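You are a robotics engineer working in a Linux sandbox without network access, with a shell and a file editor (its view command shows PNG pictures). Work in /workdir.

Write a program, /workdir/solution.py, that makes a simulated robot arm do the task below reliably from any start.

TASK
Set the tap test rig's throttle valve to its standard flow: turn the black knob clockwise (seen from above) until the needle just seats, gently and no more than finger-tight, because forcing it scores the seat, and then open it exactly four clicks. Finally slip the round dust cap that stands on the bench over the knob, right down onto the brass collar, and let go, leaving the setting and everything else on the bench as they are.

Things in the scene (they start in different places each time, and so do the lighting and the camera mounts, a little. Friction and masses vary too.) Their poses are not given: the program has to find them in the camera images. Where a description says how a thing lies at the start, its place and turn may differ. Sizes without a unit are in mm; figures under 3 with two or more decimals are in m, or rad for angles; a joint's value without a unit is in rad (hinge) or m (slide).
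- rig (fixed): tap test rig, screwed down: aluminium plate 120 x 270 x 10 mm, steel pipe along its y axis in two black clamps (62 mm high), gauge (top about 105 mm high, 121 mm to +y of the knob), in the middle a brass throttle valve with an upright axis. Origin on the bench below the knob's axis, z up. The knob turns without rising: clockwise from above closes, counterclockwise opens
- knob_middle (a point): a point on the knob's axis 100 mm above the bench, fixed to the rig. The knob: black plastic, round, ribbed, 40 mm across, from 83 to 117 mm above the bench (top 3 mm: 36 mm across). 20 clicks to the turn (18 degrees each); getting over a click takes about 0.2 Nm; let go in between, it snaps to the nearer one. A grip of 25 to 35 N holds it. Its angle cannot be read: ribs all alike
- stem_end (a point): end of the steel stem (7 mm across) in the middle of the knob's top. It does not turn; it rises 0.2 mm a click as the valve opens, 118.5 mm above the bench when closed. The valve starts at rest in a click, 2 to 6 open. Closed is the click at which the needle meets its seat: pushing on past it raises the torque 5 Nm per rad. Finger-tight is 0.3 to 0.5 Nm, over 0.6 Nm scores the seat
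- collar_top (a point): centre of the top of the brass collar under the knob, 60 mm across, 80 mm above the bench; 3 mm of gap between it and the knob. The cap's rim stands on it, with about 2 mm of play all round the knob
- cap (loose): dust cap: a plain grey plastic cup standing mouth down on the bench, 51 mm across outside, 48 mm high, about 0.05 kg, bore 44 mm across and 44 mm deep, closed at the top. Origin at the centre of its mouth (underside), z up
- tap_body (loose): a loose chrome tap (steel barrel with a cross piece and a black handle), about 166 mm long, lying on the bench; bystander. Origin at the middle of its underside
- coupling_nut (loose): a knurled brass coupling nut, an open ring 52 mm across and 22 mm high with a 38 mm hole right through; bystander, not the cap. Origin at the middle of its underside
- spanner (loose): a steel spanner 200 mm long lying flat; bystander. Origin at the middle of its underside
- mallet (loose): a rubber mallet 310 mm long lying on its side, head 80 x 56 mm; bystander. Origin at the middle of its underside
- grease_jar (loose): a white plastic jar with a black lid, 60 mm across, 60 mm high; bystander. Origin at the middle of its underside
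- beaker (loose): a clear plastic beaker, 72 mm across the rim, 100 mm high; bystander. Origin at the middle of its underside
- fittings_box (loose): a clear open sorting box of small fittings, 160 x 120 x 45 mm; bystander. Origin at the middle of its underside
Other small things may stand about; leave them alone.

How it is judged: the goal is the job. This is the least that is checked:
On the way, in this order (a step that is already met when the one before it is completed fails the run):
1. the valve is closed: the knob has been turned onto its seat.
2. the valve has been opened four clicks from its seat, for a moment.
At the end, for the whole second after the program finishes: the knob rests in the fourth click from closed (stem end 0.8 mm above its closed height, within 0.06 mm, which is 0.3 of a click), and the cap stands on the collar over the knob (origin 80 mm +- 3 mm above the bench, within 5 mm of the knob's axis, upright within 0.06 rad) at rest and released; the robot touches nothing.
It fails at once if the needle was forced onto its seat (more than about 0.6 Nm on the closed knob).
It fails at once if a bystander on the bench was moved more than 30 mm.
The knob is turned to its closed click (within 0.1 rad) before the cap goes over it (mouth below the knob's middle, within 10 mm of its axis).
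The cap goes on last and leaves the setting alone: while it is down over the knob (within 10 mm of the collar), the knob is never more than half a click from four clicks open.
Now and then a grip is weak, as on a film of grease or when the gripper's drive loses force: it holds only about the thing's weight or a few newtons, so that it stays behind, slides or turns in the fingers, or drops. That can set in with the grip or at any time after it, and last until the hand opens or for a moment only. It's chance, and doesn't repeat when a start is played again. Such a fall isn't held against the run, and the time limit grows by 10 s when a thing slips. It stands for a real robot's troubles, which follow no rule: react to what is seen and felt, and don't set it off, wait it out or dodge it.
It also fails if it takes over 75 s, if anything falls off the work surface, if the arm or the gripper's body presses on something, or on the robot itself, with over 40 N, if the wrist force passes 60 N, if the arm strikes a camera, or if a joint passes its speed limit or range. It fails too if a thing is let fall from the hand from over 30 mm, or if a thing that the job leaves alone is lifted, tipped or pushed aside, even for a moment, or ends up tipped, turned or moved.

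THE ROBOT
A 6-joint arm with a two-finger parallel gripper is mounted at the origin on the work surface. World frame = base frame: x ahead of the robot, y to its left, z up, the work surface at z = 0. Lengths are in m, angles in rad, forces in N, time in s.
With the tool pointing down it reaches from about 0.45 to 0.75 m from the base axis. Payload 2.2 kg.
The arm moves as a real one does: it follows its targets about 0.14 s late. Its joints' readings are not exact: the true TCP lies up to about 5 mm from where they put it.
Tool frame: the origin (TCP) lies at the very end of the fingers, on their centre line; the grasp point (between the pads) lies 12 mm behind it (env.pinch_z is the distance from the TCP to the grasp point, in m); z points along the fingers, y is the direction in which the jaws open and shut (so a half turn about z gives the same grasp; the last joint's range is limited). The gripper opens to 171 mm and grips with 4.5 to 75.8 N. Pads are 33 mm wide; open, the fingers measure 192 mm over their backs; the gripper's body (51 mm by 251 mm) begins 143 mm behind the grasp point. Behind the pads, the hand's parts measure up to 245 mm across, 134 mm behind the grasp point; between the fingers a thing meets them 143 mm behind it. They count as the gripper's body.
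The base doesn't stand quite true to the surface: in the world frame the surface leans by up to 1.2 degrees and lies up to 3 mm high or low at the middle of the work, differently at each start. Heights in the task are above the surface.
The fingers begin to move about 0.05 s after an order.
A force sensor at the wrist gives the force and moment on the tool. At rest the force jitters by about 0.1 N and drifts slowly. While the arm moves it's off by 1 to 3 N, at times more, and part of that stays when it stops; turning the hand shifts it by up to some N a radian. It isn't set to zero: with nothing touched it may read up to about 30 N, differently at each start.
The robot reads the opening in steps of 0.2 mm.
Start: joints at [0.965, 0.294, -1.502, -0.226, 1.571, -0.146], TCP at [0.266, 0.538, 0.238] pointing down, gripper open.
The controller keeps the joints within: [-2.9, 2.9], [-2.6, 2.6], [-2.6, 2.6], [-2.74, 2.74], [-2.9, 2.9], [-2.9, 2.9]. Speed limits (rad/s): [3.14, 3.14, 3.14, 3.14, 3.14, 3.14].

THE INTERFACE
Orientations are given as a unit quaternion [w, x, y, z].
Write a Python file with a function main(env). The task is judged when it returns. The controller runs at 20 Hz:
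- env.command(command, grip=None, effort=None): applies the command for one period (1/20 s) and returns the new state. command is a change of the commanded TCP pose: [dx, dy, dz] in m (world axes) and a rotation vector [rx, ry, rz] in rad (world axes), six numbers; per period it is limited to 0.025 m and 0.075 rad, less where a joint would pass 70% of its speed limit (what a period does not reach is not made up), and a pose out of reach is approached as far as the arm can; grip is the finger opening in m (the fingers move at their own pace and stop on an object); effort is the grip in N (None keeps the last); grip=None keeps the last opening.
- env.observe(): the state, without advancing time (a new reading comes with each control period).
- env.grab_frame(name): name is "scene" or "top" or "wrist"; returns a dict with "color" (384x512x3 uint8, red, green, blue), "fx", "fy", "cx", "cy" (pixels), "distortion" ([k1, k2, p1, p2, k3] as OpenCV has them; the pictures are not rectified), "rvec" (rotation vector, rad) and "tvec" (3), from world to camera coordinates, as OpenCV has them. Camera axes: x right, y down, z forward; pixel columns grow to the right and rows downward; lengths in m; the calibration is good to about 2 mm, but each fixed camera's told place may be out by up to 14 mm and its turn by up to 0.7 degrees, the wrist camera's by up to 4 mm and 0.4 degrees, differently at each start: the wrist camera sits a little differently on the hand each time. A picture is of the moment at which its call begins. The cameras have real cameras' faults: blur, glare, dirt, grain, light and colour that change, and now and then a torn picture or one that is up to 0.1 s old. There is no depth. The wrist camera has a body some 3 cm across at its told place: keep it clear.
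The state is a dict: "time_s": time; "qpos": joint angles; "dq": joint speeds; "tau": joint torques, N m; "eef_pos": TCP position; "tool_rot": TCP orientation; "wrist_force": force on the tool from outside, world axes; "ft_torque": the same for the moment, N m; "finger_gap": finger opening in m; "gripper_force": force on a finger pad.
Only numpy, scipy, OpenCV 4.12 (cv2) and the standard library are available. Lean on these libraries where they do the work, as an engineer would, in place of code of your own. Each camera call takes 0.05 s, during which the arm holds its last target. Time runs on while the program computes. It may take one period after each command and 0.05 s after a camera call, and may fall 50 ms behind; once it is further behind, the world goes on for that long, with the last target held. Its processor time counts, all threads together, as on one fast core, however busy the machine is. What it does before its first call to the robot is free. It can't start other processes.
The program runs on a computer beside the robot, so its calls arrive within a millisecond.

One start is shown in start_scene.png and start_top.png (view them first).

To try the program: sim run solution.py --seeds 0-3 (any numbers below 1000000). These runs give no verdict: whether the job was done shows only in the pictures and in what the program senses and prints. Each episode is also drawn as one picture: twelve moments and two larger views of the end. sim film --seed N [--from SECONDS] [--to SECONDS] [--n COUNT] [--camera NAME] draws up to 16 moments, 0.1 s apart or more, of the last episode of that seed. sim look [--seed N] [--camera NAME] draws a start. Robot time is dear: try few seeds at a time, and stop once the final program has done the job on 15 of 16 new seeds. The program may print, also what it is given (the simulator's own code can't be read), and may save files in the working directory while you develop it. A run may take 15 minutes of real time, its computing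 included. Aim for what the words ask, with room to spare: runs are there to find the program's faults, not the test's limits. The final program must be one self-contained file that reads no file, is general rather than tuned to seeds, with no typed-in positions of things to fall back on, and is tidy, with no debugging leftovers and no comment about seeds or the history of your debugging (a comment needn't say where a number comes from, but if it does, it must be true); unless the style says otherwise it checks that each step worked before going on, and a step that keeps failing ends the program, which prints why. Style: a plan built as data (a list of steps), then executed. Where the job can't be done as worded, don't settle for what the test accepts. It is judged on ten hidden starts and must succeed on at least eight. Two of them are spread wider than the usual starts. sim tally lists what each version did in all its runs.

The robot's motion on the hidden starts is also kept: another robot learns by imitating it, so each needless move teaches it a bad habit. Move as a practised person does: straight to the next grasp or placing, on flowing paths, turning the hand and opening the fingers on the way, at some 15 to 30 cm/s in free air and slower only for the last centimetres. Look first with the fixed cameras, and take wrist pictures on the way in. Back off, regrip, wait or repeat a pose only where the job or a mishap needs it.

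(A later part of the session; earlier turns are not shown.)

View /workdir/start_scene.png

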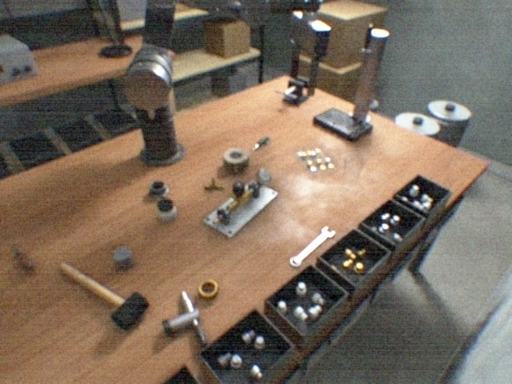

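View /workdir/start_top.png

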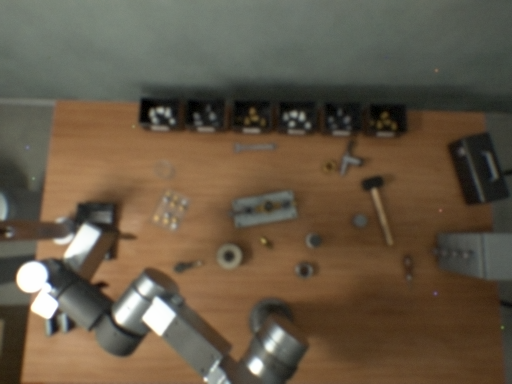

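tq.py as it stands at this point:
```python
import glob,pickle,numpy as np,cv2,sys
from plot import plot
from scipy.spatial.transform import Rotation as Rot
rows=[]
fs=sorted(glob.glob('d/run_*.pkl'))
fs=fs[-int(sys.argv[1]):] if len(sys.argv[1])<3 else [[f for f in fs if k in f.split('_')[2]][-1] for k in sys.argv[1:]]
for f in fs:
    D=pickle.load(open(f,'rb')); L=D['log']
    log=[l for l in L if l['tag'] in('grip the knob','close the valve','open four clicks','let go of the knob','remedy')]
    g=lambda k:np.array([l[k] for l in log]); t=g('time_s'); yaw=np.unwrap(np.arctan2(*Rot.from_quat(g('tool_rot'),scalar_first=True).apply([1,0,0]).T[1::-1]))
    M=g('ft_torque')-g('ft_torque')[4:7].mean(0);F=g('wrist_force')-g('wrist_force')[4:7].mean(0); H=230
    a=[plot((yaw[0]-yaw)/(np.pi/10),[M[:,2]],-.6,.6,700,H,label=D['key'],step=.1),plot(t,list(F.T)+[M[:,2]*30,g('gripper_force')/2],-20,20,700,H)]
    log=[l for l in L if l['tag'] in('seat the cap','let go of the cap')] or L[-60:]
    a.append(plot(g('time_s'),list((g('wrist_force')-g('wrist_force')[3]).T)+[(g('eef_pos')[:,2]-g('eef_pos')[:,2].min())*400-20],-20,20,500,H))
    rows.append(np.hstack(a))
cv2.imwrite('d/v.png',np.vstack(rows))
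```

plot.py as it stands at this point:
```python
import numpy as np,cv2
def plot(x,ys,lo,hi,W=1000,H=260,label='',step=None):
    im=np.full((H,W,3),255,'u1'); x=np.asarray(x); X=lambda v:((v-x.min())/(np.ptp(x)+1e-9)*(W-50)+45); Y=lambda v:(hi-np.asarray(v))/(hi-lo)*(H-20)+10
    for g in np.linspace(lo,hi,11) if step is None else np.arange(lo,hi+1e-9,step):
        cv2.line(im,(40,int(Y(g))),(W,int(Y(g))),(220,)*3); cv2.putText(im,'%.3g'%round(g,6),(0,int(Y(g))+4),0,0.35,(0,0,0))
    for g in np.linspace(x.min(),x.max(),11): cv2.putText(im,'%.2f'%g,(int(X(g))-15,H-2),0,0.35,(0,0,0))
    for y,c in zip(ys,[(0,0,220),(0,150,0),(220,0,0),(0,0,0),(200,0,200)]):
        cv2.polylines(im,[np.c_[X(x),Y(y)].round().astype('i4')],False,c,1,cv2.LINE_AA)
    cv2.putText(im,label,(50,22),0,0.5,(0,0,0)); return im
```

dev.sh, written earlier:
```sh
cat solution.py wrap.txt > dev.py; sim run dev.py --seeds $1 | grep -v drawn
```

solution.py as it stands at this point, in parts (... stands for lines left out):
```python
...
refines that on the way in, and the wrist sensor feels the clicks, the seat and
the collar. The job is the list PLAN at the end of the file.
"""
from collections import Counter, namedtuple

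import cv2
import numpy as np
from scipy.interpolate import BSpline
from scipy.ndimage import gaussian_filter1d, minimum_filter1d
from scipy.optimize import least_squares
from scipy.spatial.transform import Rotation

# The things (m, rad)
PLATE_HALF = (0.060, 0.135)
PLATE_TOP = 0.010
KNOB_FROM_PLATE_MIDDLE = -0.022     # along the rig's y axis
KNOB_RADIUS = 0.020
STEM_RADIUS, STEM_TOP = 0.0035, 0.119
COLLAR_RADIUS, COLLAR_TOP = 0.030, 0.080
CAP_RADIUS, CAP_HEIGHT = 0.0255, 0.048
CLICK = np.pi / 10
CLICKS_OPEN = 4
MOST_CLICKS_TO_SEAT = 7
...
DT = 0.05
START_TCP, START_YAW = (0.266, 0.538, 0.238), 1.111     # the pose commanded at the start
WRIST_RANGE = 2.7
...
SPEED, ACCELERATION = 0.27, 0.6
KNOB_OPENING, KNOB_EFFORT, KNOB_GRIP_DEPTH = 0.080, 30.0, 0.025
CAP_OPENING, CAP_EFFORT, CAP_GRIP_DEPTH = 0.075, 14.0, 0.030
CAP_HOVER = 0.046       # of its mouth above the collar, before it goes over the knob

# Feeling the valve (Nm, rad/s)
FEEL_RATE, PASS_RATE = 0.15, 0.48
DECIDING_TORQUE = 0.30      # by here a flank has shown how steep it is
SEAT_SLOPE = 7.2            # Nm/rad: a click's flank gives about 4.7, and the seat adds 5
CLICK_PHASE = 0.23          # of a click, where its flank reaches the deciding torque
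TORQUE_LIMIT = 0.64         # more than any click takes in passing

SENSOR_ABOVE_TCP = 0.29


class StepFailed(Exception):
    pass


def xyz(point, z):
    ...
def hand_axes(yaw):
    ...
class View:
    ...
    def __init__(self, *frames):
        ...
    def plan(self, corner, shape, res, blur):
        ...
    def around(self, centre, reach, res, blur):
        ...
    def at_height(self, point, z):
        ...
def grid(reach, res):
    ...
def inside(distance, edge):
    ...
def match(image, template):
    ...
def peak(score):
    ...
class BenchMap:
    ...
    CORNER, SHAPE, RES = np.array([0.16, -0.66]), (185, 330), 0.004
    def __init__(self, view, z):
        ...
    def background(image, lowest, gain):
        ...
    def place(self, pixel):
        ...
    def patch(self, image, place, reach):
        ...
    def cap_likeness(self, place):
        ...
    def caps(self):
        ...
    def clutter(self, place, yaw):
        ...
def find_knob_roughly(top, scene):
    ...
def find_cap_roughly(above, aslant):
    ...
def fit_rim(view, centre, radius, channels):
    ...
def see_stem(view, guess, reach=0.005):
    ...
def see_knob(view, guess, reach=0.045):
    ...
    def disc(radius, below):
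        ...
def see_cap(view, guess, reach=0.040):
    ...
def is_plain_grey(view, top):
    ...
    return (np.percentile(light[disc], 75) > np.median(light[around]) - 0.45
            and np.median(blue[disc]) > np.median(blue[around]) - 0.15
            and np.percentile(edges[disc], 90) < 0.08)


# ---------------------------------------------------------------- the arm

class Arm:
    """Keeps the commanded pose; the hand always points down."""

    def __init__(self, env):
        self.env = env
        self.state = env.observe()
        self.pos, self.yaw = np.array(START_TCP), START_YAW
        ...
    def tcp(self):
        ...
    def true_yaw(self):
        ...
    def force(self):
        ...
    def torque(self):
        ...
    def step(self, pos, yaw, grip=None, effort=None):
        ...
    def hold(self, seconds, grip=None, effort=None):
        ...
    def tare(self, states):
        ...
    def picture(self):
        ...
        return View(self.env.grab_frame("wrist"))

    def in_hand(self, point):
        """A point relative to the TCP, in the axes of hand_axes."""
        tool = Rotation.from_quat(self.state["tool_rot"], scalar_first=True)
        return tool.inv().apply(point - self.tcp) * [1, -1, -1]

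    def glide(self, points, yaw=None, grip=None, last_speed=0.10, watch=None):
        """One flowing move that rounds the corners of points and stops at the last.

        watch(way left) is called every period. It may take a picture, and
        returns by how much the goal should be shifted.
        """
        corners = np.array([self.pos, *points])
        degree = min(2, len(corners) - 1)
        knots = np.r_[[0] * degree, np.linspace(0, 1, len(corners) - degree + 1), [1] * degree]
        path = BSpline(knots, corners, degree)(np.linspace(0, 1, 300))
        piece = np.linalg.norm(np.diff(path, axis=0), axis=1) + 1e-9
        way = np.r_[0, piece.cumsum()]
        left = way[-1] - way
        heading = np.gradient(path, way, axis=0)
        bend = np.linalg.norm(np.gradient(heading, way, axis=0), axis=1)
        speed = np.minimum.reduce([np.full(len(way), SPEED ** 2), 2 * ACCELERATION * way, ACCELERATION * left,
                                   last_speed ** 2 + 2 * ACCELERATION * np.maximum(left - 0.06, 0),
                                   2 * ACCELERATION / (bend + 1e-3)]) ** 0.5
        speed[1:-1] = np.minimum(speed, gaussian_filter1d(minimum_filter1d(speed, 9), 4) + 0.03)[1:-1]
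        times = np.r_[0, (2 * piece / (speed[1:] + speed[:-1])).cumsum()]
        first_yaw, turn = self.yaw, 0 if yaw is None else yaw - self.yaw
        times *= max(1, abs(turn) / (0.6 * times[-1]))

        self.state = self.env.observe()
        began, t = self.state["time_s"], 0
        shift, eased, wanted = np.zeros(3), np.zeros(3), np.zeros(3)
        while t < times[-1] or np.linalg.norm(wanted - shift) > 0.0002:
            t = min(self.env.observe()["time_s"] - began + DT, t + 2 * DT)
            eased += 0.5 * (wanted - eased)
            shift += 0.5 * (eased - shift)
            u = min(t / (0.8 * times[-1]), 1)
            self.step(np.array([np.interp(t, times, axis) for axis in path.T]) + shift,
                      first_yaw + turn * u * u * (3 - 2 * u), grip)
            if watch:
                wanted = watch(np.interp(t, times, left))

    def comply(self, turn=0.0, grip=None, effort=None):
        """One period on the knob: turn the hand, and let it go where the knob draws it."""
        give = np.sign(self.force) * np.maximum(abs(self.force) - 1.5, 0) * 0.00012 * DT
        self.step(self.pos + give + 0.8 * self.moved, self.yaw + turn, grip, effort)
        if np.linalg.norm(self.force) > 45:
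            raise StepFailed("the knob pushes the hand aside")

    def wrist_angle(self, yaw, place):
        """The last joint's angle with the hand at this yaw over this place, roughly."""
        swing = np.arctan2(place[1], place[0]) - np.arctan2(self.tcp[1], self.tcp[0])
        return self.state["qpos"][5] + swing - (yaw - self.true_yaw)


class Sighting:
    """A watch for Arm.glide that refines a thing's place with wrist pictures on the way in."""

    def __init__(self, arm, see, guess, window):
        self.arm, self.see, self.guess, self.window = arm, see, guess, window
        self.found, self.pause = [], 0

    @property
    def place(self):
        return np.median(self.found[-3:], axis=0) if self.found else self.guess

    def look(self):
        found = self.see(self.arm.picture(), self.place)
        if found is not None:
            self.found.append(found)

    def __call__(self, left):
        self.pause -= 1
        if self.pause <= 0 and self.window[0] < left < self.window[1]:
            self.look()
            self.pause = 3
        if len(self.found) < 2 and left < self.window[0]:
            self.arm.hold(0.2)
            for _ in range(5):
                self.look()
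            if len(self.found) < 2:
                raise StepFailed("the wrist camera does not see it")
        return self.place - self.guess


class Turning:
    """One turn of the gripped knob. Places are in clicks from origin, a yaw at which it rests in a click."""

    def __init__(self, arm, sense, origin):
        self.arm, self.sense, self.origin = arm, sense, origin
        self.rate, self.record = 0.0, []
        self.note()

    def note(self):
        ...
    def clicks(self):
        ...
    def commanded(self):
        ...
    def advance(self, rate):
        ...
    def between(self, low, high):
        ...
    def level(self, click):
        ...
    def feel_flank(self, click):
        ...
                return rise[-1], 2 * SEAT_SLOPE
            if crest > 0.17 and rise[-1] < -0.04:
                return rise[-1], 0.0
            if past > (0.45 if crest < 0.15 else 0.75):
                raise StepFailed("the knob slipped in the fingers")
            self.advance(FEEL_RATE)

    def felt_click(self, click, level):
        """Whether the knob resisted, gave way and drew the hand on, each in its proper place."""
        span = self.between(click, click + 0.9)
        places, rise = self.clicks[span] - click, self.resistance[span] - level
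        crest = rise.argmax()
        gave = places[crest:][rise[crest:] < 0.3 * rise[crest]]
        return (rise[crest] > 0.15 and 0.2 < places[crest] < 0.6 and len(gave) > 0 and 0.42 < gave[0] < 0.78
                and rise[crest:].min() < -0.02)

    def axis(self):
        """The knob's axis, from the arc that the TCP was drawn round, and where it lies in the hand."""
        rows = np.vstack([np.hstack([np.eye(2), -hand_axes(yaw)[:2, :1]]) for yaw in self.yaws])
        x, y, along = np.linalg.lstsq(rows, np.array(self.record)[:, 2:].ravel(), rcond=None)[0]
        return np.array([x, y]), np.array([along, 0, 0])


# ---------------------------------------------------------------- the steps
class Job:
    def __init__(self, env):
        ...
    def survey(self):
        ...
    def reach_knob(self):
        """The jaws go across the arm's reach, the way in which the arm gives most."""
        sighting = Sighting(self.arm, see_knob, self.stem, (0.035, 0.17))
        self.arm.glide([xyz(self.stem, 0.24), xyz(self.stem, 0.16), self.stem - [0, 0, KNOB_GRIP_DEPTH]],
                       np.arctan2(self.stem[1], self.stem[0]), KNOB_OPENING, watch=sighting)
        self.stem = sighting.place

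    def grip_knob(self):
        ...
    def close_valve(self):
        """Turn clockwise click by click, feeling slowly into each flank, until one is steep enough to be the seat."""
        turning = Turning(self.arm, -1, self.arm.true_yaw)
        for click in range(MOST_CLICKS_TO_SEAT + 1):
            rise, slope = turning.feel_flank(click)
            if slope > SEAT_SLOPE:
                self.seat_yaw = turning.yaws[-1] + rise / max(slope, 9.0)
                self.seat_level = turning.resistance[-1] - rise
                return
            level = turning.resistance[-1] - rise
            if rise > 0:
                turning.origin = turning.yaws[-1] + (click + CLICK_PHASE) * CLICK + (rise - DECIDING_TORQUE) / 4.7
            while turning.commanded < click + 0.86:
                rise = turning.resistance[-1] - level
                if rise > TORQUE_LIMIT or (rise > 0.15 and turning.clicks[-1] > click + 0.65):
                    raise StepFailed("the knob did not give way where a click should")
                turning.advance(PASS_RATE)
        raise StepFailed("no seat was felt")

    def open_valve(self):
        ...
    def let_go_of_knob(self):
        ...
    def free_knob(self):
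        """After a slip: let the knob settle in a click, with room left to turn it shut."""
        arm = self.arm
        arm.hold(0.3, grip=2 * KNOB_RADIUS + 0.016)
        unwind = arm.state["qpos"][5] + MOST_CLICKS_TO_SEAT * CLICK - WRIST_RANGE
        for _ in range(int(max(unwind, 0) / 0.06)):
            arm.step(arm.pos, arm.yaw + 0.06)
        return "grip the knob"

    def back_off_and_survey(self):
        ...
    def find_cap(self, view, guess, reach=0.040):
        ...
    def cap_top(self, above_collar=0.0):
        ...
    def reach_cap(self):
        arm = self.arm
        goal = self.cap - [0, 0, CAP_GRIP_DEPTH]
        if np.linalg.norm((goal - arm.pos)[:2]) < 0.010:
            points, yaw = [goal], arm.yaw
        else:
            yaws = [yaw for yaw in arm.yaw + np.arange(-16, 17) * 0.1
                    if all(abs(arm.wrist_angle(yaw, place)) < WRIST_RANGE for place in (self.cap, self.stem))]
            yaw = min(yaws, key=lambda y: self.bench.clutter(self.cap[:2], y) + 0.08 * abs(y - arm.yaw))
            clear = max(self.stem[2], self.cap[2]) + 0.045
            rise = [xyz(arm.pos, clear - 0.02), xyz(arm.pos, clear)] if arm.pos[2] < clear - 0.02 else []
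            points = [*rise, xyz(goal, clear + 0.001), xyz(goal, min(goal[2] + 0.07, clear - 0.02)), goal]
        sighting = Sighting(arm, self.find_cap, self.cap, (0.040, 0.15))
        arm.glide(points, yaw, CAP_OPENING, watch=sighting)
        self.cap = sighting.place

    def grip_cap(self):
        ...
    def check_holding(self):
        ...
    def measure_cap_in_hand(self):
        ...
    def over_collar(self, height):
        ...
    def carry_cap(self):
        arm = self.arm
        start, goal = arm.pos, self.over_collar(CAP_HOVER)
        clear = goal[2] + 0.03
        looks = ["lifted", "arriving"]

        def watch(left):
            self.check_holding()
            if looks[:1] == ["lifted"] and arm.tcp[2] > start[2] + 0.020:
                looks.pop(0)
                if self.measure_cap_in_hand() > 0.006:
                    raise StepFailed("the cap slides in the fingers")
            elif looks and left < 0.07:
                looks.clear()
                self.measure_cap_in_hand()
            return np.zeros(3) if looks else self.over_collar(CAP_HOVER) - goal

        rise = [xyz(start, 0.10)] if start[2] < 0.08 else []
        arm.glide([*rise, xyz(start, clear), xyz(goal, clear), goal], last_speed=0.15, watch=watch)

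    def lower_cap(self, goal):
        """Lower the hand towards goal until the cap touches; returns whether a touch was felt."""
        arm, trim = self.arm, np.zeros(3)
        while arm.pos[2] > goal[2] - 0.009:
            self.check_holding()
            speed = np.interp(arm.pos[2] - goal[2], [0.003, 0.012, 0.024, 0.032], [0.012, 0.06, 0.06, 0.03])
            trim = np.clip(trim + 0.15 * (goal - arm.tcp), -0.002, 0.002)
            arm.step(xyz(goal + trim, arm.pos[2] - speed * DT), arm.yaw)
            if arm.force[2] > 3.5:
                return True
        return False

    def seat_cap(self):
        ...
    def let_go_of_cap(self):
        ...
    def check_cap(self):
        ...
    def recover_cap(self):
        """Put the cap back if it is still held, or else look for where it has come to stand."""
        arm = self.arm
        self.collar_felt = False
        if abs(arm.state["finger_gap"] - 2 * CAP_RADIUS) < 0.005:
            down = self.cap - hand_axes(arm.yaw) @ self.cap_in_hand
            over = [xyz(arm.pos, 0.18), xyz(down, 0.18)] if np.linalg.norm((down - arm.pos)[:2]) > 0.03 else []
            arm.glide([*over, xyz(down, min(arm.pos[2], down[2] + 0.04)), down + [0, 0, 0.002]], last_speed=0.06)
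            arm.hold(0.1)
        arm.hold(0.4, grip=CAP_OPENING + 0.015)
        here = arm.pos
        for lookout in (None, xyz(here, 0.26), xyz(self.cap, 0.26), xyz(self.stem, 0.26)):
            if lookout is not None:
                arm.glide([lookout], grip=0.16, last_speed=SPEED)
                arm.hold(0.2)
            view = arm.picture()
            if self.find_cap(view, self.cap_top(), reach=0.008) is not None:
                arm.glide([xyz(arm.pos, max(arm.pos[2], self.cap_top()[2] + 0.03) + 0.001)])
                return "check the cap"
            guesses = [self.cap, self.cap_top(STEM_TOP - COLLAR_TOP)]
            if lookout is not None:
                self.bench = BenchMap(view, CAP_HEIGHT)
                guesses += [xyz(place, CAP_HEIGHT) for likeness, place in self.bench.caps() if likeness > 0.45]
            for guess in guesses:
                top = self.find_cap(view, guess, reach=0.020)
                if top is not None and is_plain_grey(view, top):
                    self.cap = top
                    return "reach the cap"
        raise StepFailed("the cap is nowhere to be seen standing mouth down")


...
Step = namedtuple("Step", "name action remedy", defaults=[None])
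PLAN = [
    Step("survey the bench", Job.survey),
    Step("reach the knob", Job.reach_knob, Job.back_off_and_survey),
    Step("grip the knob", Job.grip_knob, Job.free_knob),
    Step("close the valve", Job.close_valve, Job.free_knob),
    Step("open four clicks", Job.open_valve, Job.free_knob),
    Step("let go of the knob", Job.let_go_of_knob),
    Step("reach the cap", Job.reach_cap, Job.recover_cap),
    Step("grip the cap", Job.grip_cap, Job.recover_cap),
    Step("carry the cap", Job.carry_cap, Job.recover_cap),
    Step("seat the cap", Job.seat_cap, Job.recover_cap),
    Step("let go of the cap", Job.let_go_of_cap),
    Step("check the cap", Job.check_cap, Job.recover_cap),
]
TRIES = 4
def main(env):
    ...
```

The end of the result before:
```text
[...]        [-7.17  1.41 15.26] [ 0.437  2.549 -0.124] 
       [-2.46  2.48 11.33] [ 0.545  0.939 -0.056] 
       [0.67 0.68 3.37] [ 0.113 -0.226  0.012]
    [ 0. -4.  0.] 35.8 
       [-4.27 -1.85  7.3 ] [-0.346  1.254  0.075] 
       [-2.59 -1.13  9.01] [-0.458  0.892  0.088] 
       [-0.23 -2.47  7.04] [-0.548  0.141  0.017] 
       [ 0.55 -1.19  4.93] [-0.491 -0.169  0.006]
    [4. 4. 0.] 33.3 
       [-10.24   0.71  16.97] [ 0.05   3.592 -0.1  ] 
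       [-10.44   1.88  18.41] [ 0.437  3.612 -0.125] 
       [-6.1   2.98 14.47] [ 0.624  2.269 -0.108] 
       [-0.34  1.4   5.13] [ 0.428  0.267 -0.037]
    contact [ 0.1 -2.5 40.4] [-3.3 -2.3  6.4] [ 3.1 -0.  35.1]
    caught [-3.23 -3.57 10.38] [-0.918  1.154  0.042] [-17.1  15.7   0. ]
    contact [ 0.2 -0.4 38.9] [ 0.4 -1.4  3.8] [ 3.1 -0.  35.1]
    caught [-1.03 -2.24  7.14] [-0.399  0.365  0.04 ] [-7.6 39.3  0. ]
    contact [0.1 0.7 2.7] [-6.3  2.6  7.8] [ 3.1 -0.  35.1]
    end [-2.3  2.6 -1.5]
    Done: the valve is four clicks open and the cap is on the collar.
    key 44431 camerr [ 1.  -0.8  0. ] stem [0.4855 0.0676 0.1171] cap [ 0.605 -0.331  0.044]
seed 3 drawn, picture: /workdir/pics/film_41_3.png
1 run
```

```bash
cd /workdir; sed -i 's/SENSOR_ABOVE_TCP = 0.29/SENSOR_ABOVE_TCP = 0.28/' solution.py; sh dev.sh 4-11; python3 tq.py 8
```

View /workdir/d/v.png

```text
seed 4: ran (25.27 s, 0.12 s of it while the program computed)
  peaks (forces smoothed over 0.04 s; joint_speed as a share of its limit): {'wrist_N': 15.05, 'joint_speed': 0.33}
  printed:
    contact [ 1.4 -0.1  0.5] [-0.9  0.6  6.7] [-0.6 -0.  29.7]
    end [ 1.1 -0.2 -1.5]
    Done: the valve is four clicks open and the cap is on the collar.
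    key 111235 camerr [ 2.4 -0.8  0. ] stem [0.4551 0.0536 0.1189] cap [ 0.508 -0.28   0.048]
seed 5: ran (21.43 s, 0.13 s of it while the program computed)
  peaks (forces smoothed over 0.04 s; joint_speed as a share of its limit): {'wrist_N': 14.31, 'joint_speed': 0.41}
  printed:
    contact [-0.  -0.2 -3.2] [-2.3 -0.6  4.8] [-1.8 -0.  27.4]
    end [ 1.4 -0.5 -3. ]
    Done: the valve is four clicks open and the cap is on the collar.
    key 10906 camerr [ 4.5 -2.1  0. ] stem [0.583  0.0915 0.1176] cap [ 0.465 -0.174  0.04 ]
seed 6: ran (24.49 s, 0.14 s of it while the program computed)
  peaks (forces smoothed over 0.04 s; joint_speed as a share of its limit): {'wrist_N': 11.78, 'joint_speed': 0.32}
  printed:
    contact [ 0.6  0.2 -1.1] [-0.7 -0.2  4.1] [-0.6 -0.  29.1]
    end [ 1.   0.2 -2.3]
    Done: the valve is four clicks open and the cap is on the collar.
    key 37395 camerr [ 1.5 -2.3  0. ] stem [0.4707 0.1617 0.1263] cap [ 0.52  -0.279  0.052]
seed 7: ran (23.43 s, 0.13 s of it while the program computed)
  peaks (forces smoothed over 0.04 s; joint_speed as a share of its limit): {'wrist_N': 17.81, 'joint_speed': 0.29}
  printed:
    contact [ 0.8 -0.  -4.6] [-5.5 -1.6  9.3] [-0.8 -0.  28.3]
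    end [ 0.9 -0.3 -5.3]
    Done: the valve is four clicks open and the cap is on the collar.
    key 17607 camerr [ 0.8 -0.2  0. ] stem [0.5719 0.1693 0.1254] cap [ 0.6   -0.239  0.044]
seed 8: ran (23.83 s, 0.13 s of it while the program computed)
  peaks (forces smoothed over 0.04 s; joint_speed as a share of its limit): {'wrist_N': 7.7, 'joint_speed': 0.28}
  printed:
    contact [ 0.2 -0.1 -6.8] [-0.2 -0.4  0.5] [-0.6 -0.  21.3]
    end [1.4 1.9 1.2]
    Done: the valve is four clicks open and the cap is on the collar.
    key 274 camerr [1.  0.1 0. ] stem [0.5942 0.2705 0.1205] cap [ 0.631 -0.187  0.047]
seed 9: ran (24.87 s, 0.12 s of it while the program computed)
  peaks (forces smoothed over 0.04 s; joint_speed as a share of its limit): {'wrist_N': 18.34, 'joint_speed': 0.27}
  printed:
    contact [ 0.  -0.2 -2.1] [-2.7 -0.4  4.5] [-1.3 -0.  29.2]
    end [ 1.3 -0.2 -1.7]
    Done: the valve is four clicks open and the cap is on the collar.
    key 53491 camerr [ 2.6 -2.6  0. ] stem [0.5145 0.1071 0.1203] cap [ 0.676 -0.122  0.046]
seed 10: ran (24.4 s, 0.15 s of it while the program computed)
  peaks (forces smoothed over 0.04 s; joint_speed as a share of its limit): {'wrist_N': 11.24, 'joint_speed': 0.38}
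  printed:
    contact [ 1.1 -0.  -2.6] [-0.7  0.1  4.4] [-1.1 -0.  29. ]
    end [ 1.3  0.1 -4.2]
    Done: the valve is four clicks open and the cap is on the collar.
    key 48518 camerr [0.2 1.5 0. ] stem [0.5671 0.1037 0.12  ] cap [ 0.468 -0.223  0.045]
seed 11: ran (24.65 s, 0.1 s of it while the program computed)
  peaks (forces smoothed over 0.04 s; joint_speed as a share of its limit): {'wrist_N': 12.94, 'joint_speed': 0.33}
  printed:
    contact [ 0.9  0.2 -2.8] [-2.7  0.1  6.4] [-1.3  0.  27.6]
    end [ 1.  -0.  -3.5]
    Done: the valve is four clicks open and the cap is on the collar.
    key 69693 camerr [-1.7 -2.9  0. ] stem [0.5966 0.203  0.1145] cap [ 0.528 -0.221  0.044]
8 run
```

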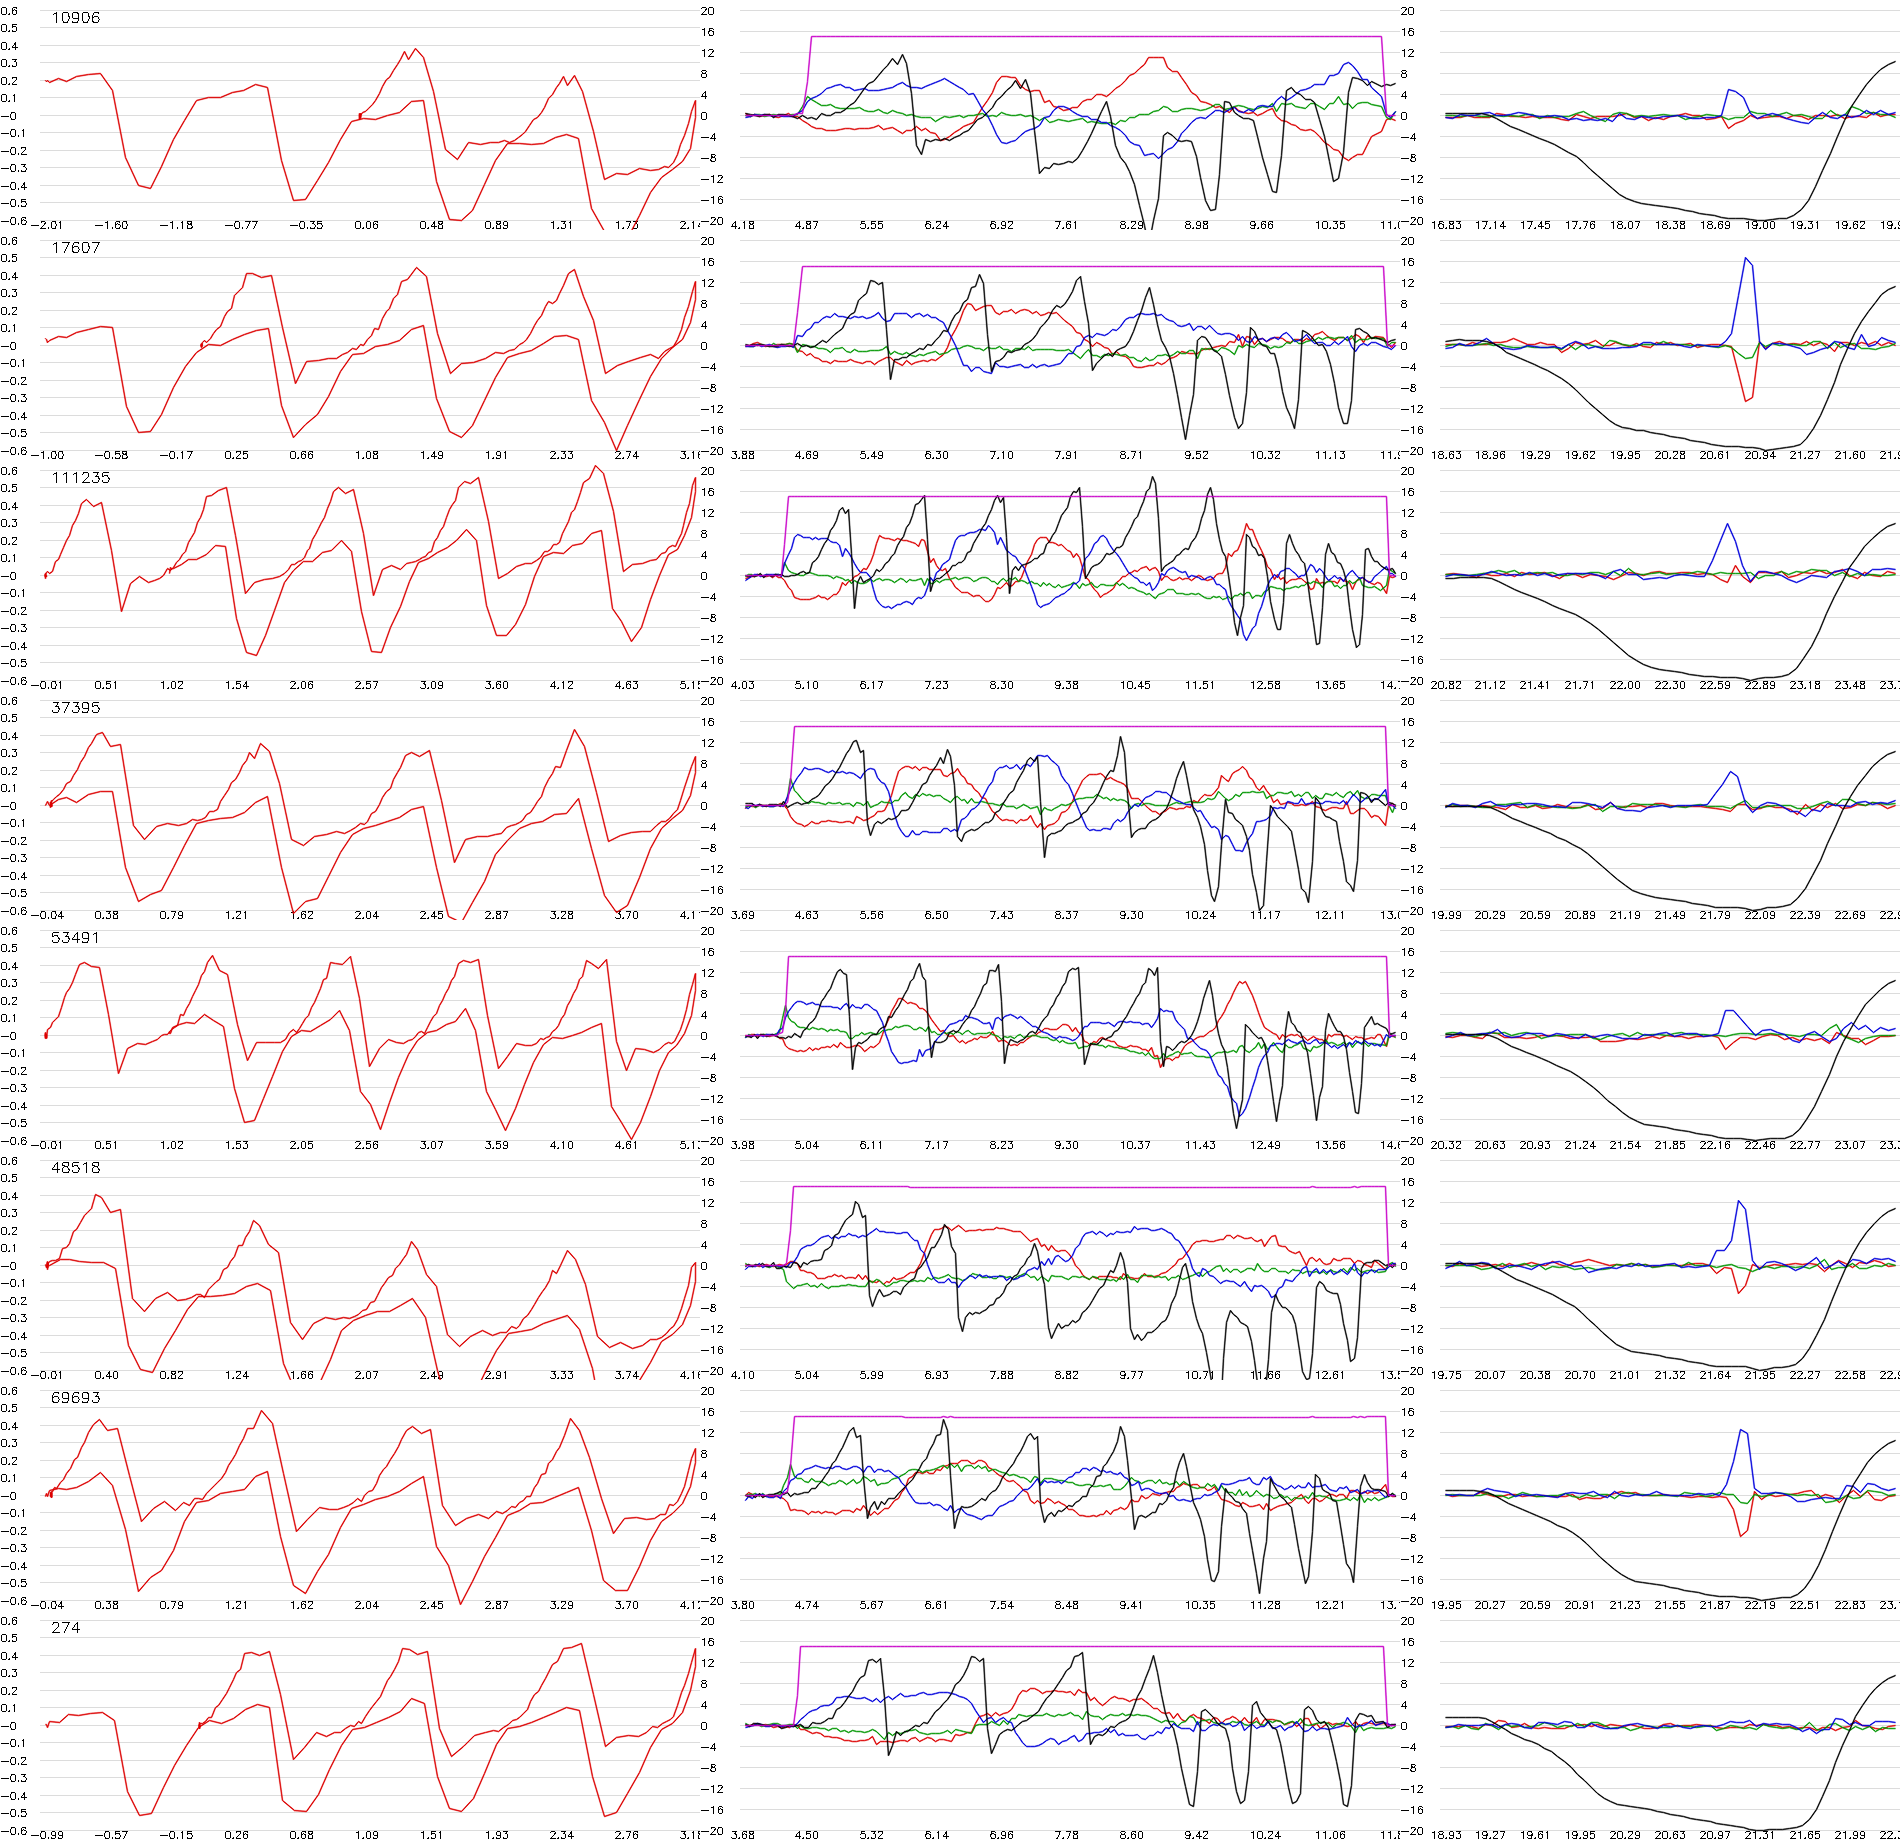

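```bash
cd /workdir; cat > v10.py <<'E'
import glob,pickle,numpy as np,cv2,sys
from plot import plot
from scipy.spatial.transform import Rotation as Rot
np.set_printoptions(precision=2,suppress=True,linewidth=200)
rows=[];S=[]
for f in sorted(glob.glob('d/run_*.pkl'))[-int(sys.argv[1]):]:
    D=pickle.load(open(f,'rb')); log=D['log']; g=lambda k:np.array([l[k] for l in log])
    t=g('time_s');p=g('eef_pos'); v=np.linalg.norm(np.diff(p,axis=0),axis=1)/np.diff(t)
    yaw=np.unwrap(np.arctan2(*Rot.from_quat(g('tool_rot'),scalar_first=True).apply([1,0,0]).T[1::-1]))
    rows.append(plot(t[1:],[v,p[1:,2],g('finger_gap')[1:],yaw[1:]/10+.15],0,.35,1800,260,label=D['key']+' '+' '.join('%.1f'%e[1] for e in D['ev'])))
    a=[e[2] for e in D['ev'] if e[0]=='open four clicks'][-1]; b=[e[2] for e in D['ev'] if e[0]=='let go of the knob'][-1]
    c=(yaw[a:b]-D['job']['seat_yaw'])/(np.pi/10); r=-g('ft_torque')[a:b,2]; z=np.mean([l['ft_torque'][2] for l in log if l['tag']=='grip the knob'][4:7]); r=r+z
    lv=[-D['job']['seat_level']]+[np.median(r[(c>k-.22)&(c<k+.01)])+.015 for k in (1,2,3,4)]
    for k in range(4):
        s=(c>=k)&(c<=k+.9); x=c[s]-k; y=r[s]-np.interp(x,[0,.9],lv[k:k+2]); i=y.argmax()
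        S.append([y[i],x[i],x[i:][y[i:]<.3*y[i]][0],y[i:].min(),(r[s]-lv[k])[i:].min()])
S=np.array(S);print('crest,at,gave,trough,trough_old');print(np.percentile(S,[0,5,50,95,100],axis=0))
cv2.imwrite('d/v.png',np.vstack(rows[-5:]))
E
python3 v10.py 13
```

View /workdir/d/v.png

```text
crest,at,gave,trough,trough_old
[[ 0.46  0.33  0.53 -0.2  -0.26]
 [ 0.48  0.34  0.57 -0.17 -0.2 ]
 [ 0.52  0.37  0.59 -0.12 -0.12]
 [ 0.57  0.44  0.61 -0.07 -0.09]
 [ 0.6   0.44  0.61 -0.04 -0.06]]
```

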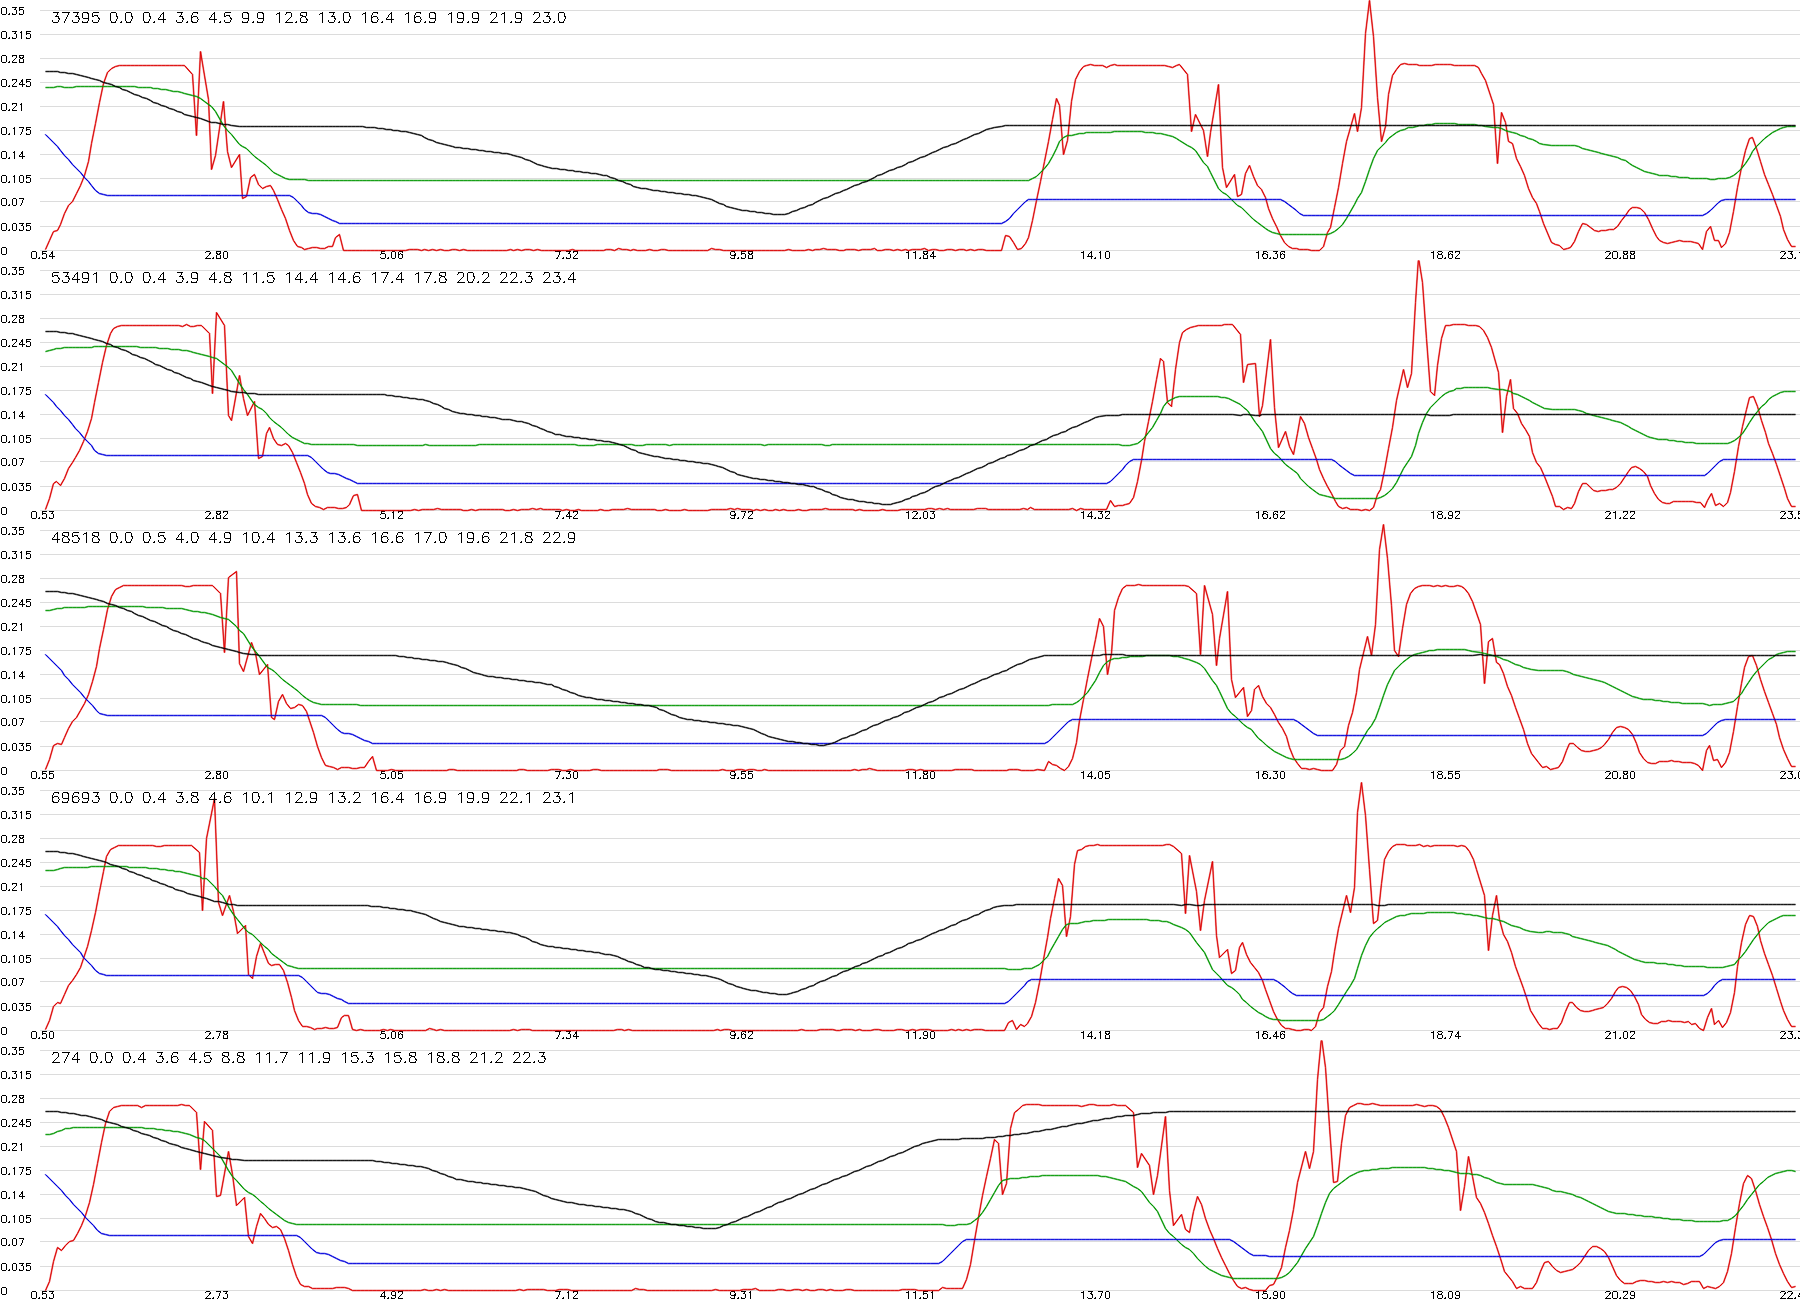

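```bash
cd /workdir; python3 - <<'E'
s=open('solution.py').read()
def between(a,b,new):
    global s
    i=s.index(a); j=s.index(b,i) if b else len(s); s=s[:i]+new+s[j:]
def rep(a,b):
    global s
    assert s.count(a)==1,a; s=s.replace(a,b)
rep("from scipy.interpolate import BSpline\n","")
rep(", minimum_filter1d","")
rep("class Arm:",'''def rounded_path(corners, straight):
    """Points 2 mm apart or less along a polygon whose corners are rounded, but not its straight ends."""
    legs = np.diff(corners, axis=0)
    lengths = np.linalg.norm(legs, axis=1) + 1e-9
    room = lengths / 2
    room[[0, -1]] = np.maximum(lengths[[0, -1]] - straight, 0)
    cut = legs * (np.minimum(room, 0.09) / lengths)[:, None]
    u = np.linspace(0, 1, 100)[:, None]
    bends = [corner - cut[i] * (1 - u) ** 2 + cut[i + 1] * u ** 2 for i, corner in enumerate(corners[1:-1])]
    points = np.vstack([corners[0], *bends, corners[-1]])
    way = np.r_[0, (np.linalg.norm(np.diff(points, axis=0), axis=1) + 1e-9).cumsum()]
    even = np.linspace(0, way[-1], 20 + int(way[-1] / 0.002))
    return np.column_stack([np.interp(even, way, axis) for axis in points.T]), even


def timetable(path, way, last_speed):
    """When to be at each point: gentle starts and bends, and no faster than last_speed near the end."""
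    left = way[-1] - way
    bend = np.linalg.norm(np.gradient(np.gradient(path, way, axis=0), way, axis=0), axis=1)
    limit = np.minimum.reduce([np.full(len(way), SPEED ** 2), 2 * ACCELERATION * way, ACCELERATION * left,
                               last_speed ** 2 + ACCELERATION * np.maximum(left - 0.05, 0),
                               2 * ACCELERATION / (bend + 1e-3)])
    speed = np.sqrt((limit + 2 * ACCELERATION * abs(way[:, None] - way)).min(axis=1))
    return np.r_[0, (2 * np.diff(way) / (speed[1:] + speed[:-1])).cumsum()]


class Arm:''')
between("    def glide(","    def comply",'''    def glide(self, points, yaw=None, grip=None, straight=(0.0, 0.0), last_speed=0.10, watch=None):
        """One flowing move by way of points; its first and last stretches stay straight.

        watch(way left) is called every period. It may take a picture, and
        returns by how much the goal is to be shifted.
        """
        path, way = rounded_path(np.array([self.pos, *points]), straight)
        times = timetable(path, way, last_speed)
        first_yaw, turn = self.yaw, 0 if yaw is None else yaw - self.yaw
        times *= max(1, abs(turn) / (0.7 * times[-1]))
        t, shift, eased, wanted = 0.0, np.zeros(3), np.zeros(3), np.zeros(3)
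        while t < times[-1] or np.linalg.norm(wanted - shift) > 0.0002:
            t += DT
            eased += 0.5 * (wanted - eased)
            shift += 0.5 * (eased - shift)
            u = min(t / (0.8 * times[-1]), 1)
            self.step(np.array([np.interp(t, times, axis) for axis in path.T]) + shift,
                      first_yaw + turn * u * u * (3 - 2 * u), grip)
            if watch:
                before = self.state["time_s"]
                wanted = watch(way[-1] - np.interp(t, times, way))
                t += 0.4 * min(self.env.observe()["time_s"] - before, DT)      # eases the halt that a picture makes

''')
between("class Sighting","\n\nclass Turning",'''class Sighting:
    """A watch for Arm.glide that refines a thing's place with wrist pictures on the way in."""
    FAR, NEAR = 0.120, 0.038        # from the goal; at NEAR the fingers are still above the thing

    def __init__(self, arm, see, guess):
        self.arm, self.see, self.guess = arm, see, guess
        self.found, self.pause = [], 0

    @property
    def place(self):
        return np.median(self.found, axis=0) if self.found else self.guess

    def look(self):
        found = self.see(self.arm.picture(), self.place)
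        if found is not None:
            self.found.append(found)

    def __call__(self, left):
        self.pause -= 1
        if self.pause <= 0 and len(self.found) < 3 and self.NEAR < left < self.FAR:
            self.look()
            self.pause = 3
        agreed = len(self.found) > 2 or (len(self.found) == 2 and np.ptp(self.found, axis=0).max() < 0.004)
        if left <= self.NEAR and not agreed:
            self.arm.hold(0.2)
            for _ in range(6):
                self.look()
                if len(self.found) == 3:
                    break
            else:
                raise StepFailed("the wrist camera does not see it")
        return self.place - self.guess
''')
rep('''        sighting = Sighting(self.arm, see_knob, self.stem, (0.035, 0.17))
        self.arm.glide([xyz(self.stem, 0.24), xyz(self.stem, 0.16), self.stem - [0, 0, KNOB_GRIP_DEPTH]],
                       np.arctan2(self.stem[1], self.stem[0]), KNOB_OPENING, watch=sighting)
''','''        sighting = Sighting(self.arm, see_knob, self.stem)
        self.arm.glide([xyz(self.stem, START_TCP[2]), self.stem - [0, 0, KNOB_GRIP_DEPTH]],
                       np.arctan2(self.stem[1], self.stem[0]), KNOB_OPENING, straight=(0, 0.07), watch=sighting)
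''')
between("            clear = max(self.stem[2], self.cap[2])","        self.cap = sighting.place",'''            clear = max(self.stem[2], self.cap[2]) + 0.05
            rise = [xyz(arm.pos, clear)] if arm.pos[2] < clear else []
            points = [*rise, xyz(goal, clear), goal]
        sighting = Sighting(arm, self.find_cap, self.cap)
        arm.glide(points, yaw, CAP_OPENING, straight=(KNOB_GRIP_DEPTH + 0.005, 0.07), watch=sighting)
''')
between("        rise = [xyz(start, 0.10)]","\n    def lower_cap",'''        arm.glide([xyz(start, clear), xyz(goal, clear), goal], straight=(0.07, 0.003), last_speed=0.15, watch=watch)
''')
rep("clear = goal[2] + 0.03\n","clear = max(goal[2], start[2]) + 0.035\n")
between("            over = [xyz(arm.pos, 0.18)","            arm.hold(0.1)",'''            over = [xyz(arm.pos, 0.19), xyz(down, 0.19)] if np.linalg.norm((down - arm.pos)[:2]) > 0.03 else []
            arm.glide([*over, down + [0, 0, 0.002]], straight=(0.03, 0.07), last_speed=0.06)
''')
between("    def felt_click","    def axis",'''    def felt_click(self, click, level):
        """Whether the knob resisted, gave way and drew the hand on, each in its proper place."""
        span = self.between(click, click + 0.9)
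        places = self.clicks[span] - click
        drift = max(self.level(click + 1) - level, 0) * places / 0.9
        rise = self.resistance[span] - level - drift
        crest = rise.argmax()
        gave = places[crest:][rise[crest:] < 0.3 * rise[crest]]
        return (rise[crest] > 0.15 and 0.2 < places[crest] < 0.6 and len(gave) > 0 and 0.45 < gave[0] < 0.76
                and rise[crest:].min() < -0.025)

''')
rep("TORQUE_LIMIT = 0.64 ","TORQUE_LIMIT = 0.68 ")
rep("(rise > 0.15 and turning.clicks[-1] > click + 0.65)","(rise > 0.25 and turning.clicks[-1] > click + 0.65)")
rep('''        arm.hold(0.3, grip=2 * KNOB_RADIUS + 0.016)
''','''        arm.step(arm.pos, arm.true_yaw, grip=2 * KNOB_RADIUS + 0.013)
        arm.hold(0.1)
''')
open('solution.py','w').write(s)
E
cat > mk.py <<'E'
import sys
# rules: tag,tick,ticks(0 = until the hand opens),kind
inj='''
_RULES=%s
_c=_Rec.command
def _cmd(s,c,g=None,e=None):
    s.n=getattr(s,'n',{}); s.n[s.tag]=s.n.get(s.tag,0)+1
    if e is not None: s.eff=e
    for tag,at,n,kind in _RULES:
        if s.tag==tag and s.n[tag]==at: s.on=[n or 9999,kind]; print('  inject',tag,at,n,kind,round(s.e.observe()['time_s'],1))
    on=getattr(s,'on',None)
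    if on:
        on[0]-=1
        if on[0]<0 or (g or 0)>0.045: s.on=None; e=s.eff; g=g or 0.0
        elif on[1]=='weak': e=4.5
        else: g=0.0535 if 'cap' in s.tag else 0.0415
    return _c(s,c,g,e)
_Rec.command=_cmd
'''%sys.argv[1]
open('dev.py','w').write(open('solution.py').read()+open('wrap.txt').read()+inj)
E
r(){ python3 mk.py "$2"; sim run dev.py --seeds $1 | grep -v drawn; }
r 5 "[('close the valve',20,0,'weak'),('carry the cap',3,3,'open')]"
r 7 "[('open four clicks',24,6,'open'),('carry the cap',25,5,'open')]"
r 3 "[('close the valve',38,4,'open'),('open four clicks',47,0,'weak'),('seat the cap',4,5,'open')]"
python3 tq.py 3
```

View /workdir/d/v.png

```text
seed 5: ran (26.32 s, 0.12 s of it while the program computed)
  peaks (forces smoothed over 0.04 s; joint_speed as a share of its limit): {'wrist_N': 12.92, 'joint_speed': 0.33}
  printed:
      inject close the valve 20 0 weak 5.7
    7.1 s, close the valve: the knob slipped in the fingers
      inject carry the cap 3 3 open 16.3
    16.6 s, carry the cap: the cap slides in the fingers
    contact [ 0.8  0.1 -3.4] [-1.6 -0.1  4.5] [-1.2 -0.  28.1]
    end [ 1.4 -0.3 -3. ]
    Done: the valve is four clicks open and the cap is on the collar.
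    key 10906 camerr [ 4.4 -2.   0. ] stem [0.583  0.0914 0.1176] cap [ 0.467 -0.175  0.04 ]
1 run
seed 7: ran (28.41 s, 0.11 s of it while the program computed)
  peaks (forces smoothed over 0.04 s; joint_speed as a share of its limit): {'wrist_N': 9.42, 'joint_speed': 0.23}
  printed:
      inject open four clicks 24 6 open 9.8
    10.1 s, open four clicks: the knob slipped in the fingers
      inject carry the cap 25 5 open 20.8
    21.2 s, carry the cap: the cap is not in the fingers
    Stopped: the cap is nowhere to be seen standing mouth down.
    key 17607 camerr [ 1.1 -0.1  0. ] stem [0.572  0.1692 0.1254] cap [ 0.6   -0.24   0.044]
1 run
seed 3: ran (30.77 s, 0.12 s of it while the program computed)
  peaks (forces smoothed over 0.04 s; joint_speed as a share of its limit): {'wrist_N': 10.44, 'joint_speed': 0.28}
  printed:
      inject close the valve 38 4 open 6.5
      inject open four clicks 47 0 weak 9.3
    9.9 s, open four clicks: the knob slipped in the fingers
    16.6 s, close the valve: the knob did not give way where a click should
      inject seat the cap 4 5 open 27.9
    28.3 s, seat the cap: the cap is not in the fingers
    end [ 0.5  1.4 -1. ]
    Done: the valve is four clicks open and the cap is on the collar.
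    key 44431 camerr [ 1.1 -0.6  0. ] stem [0.4824 0.0704 0.1169] cap [ 0.605 -0.331  0.044]
1 run
```

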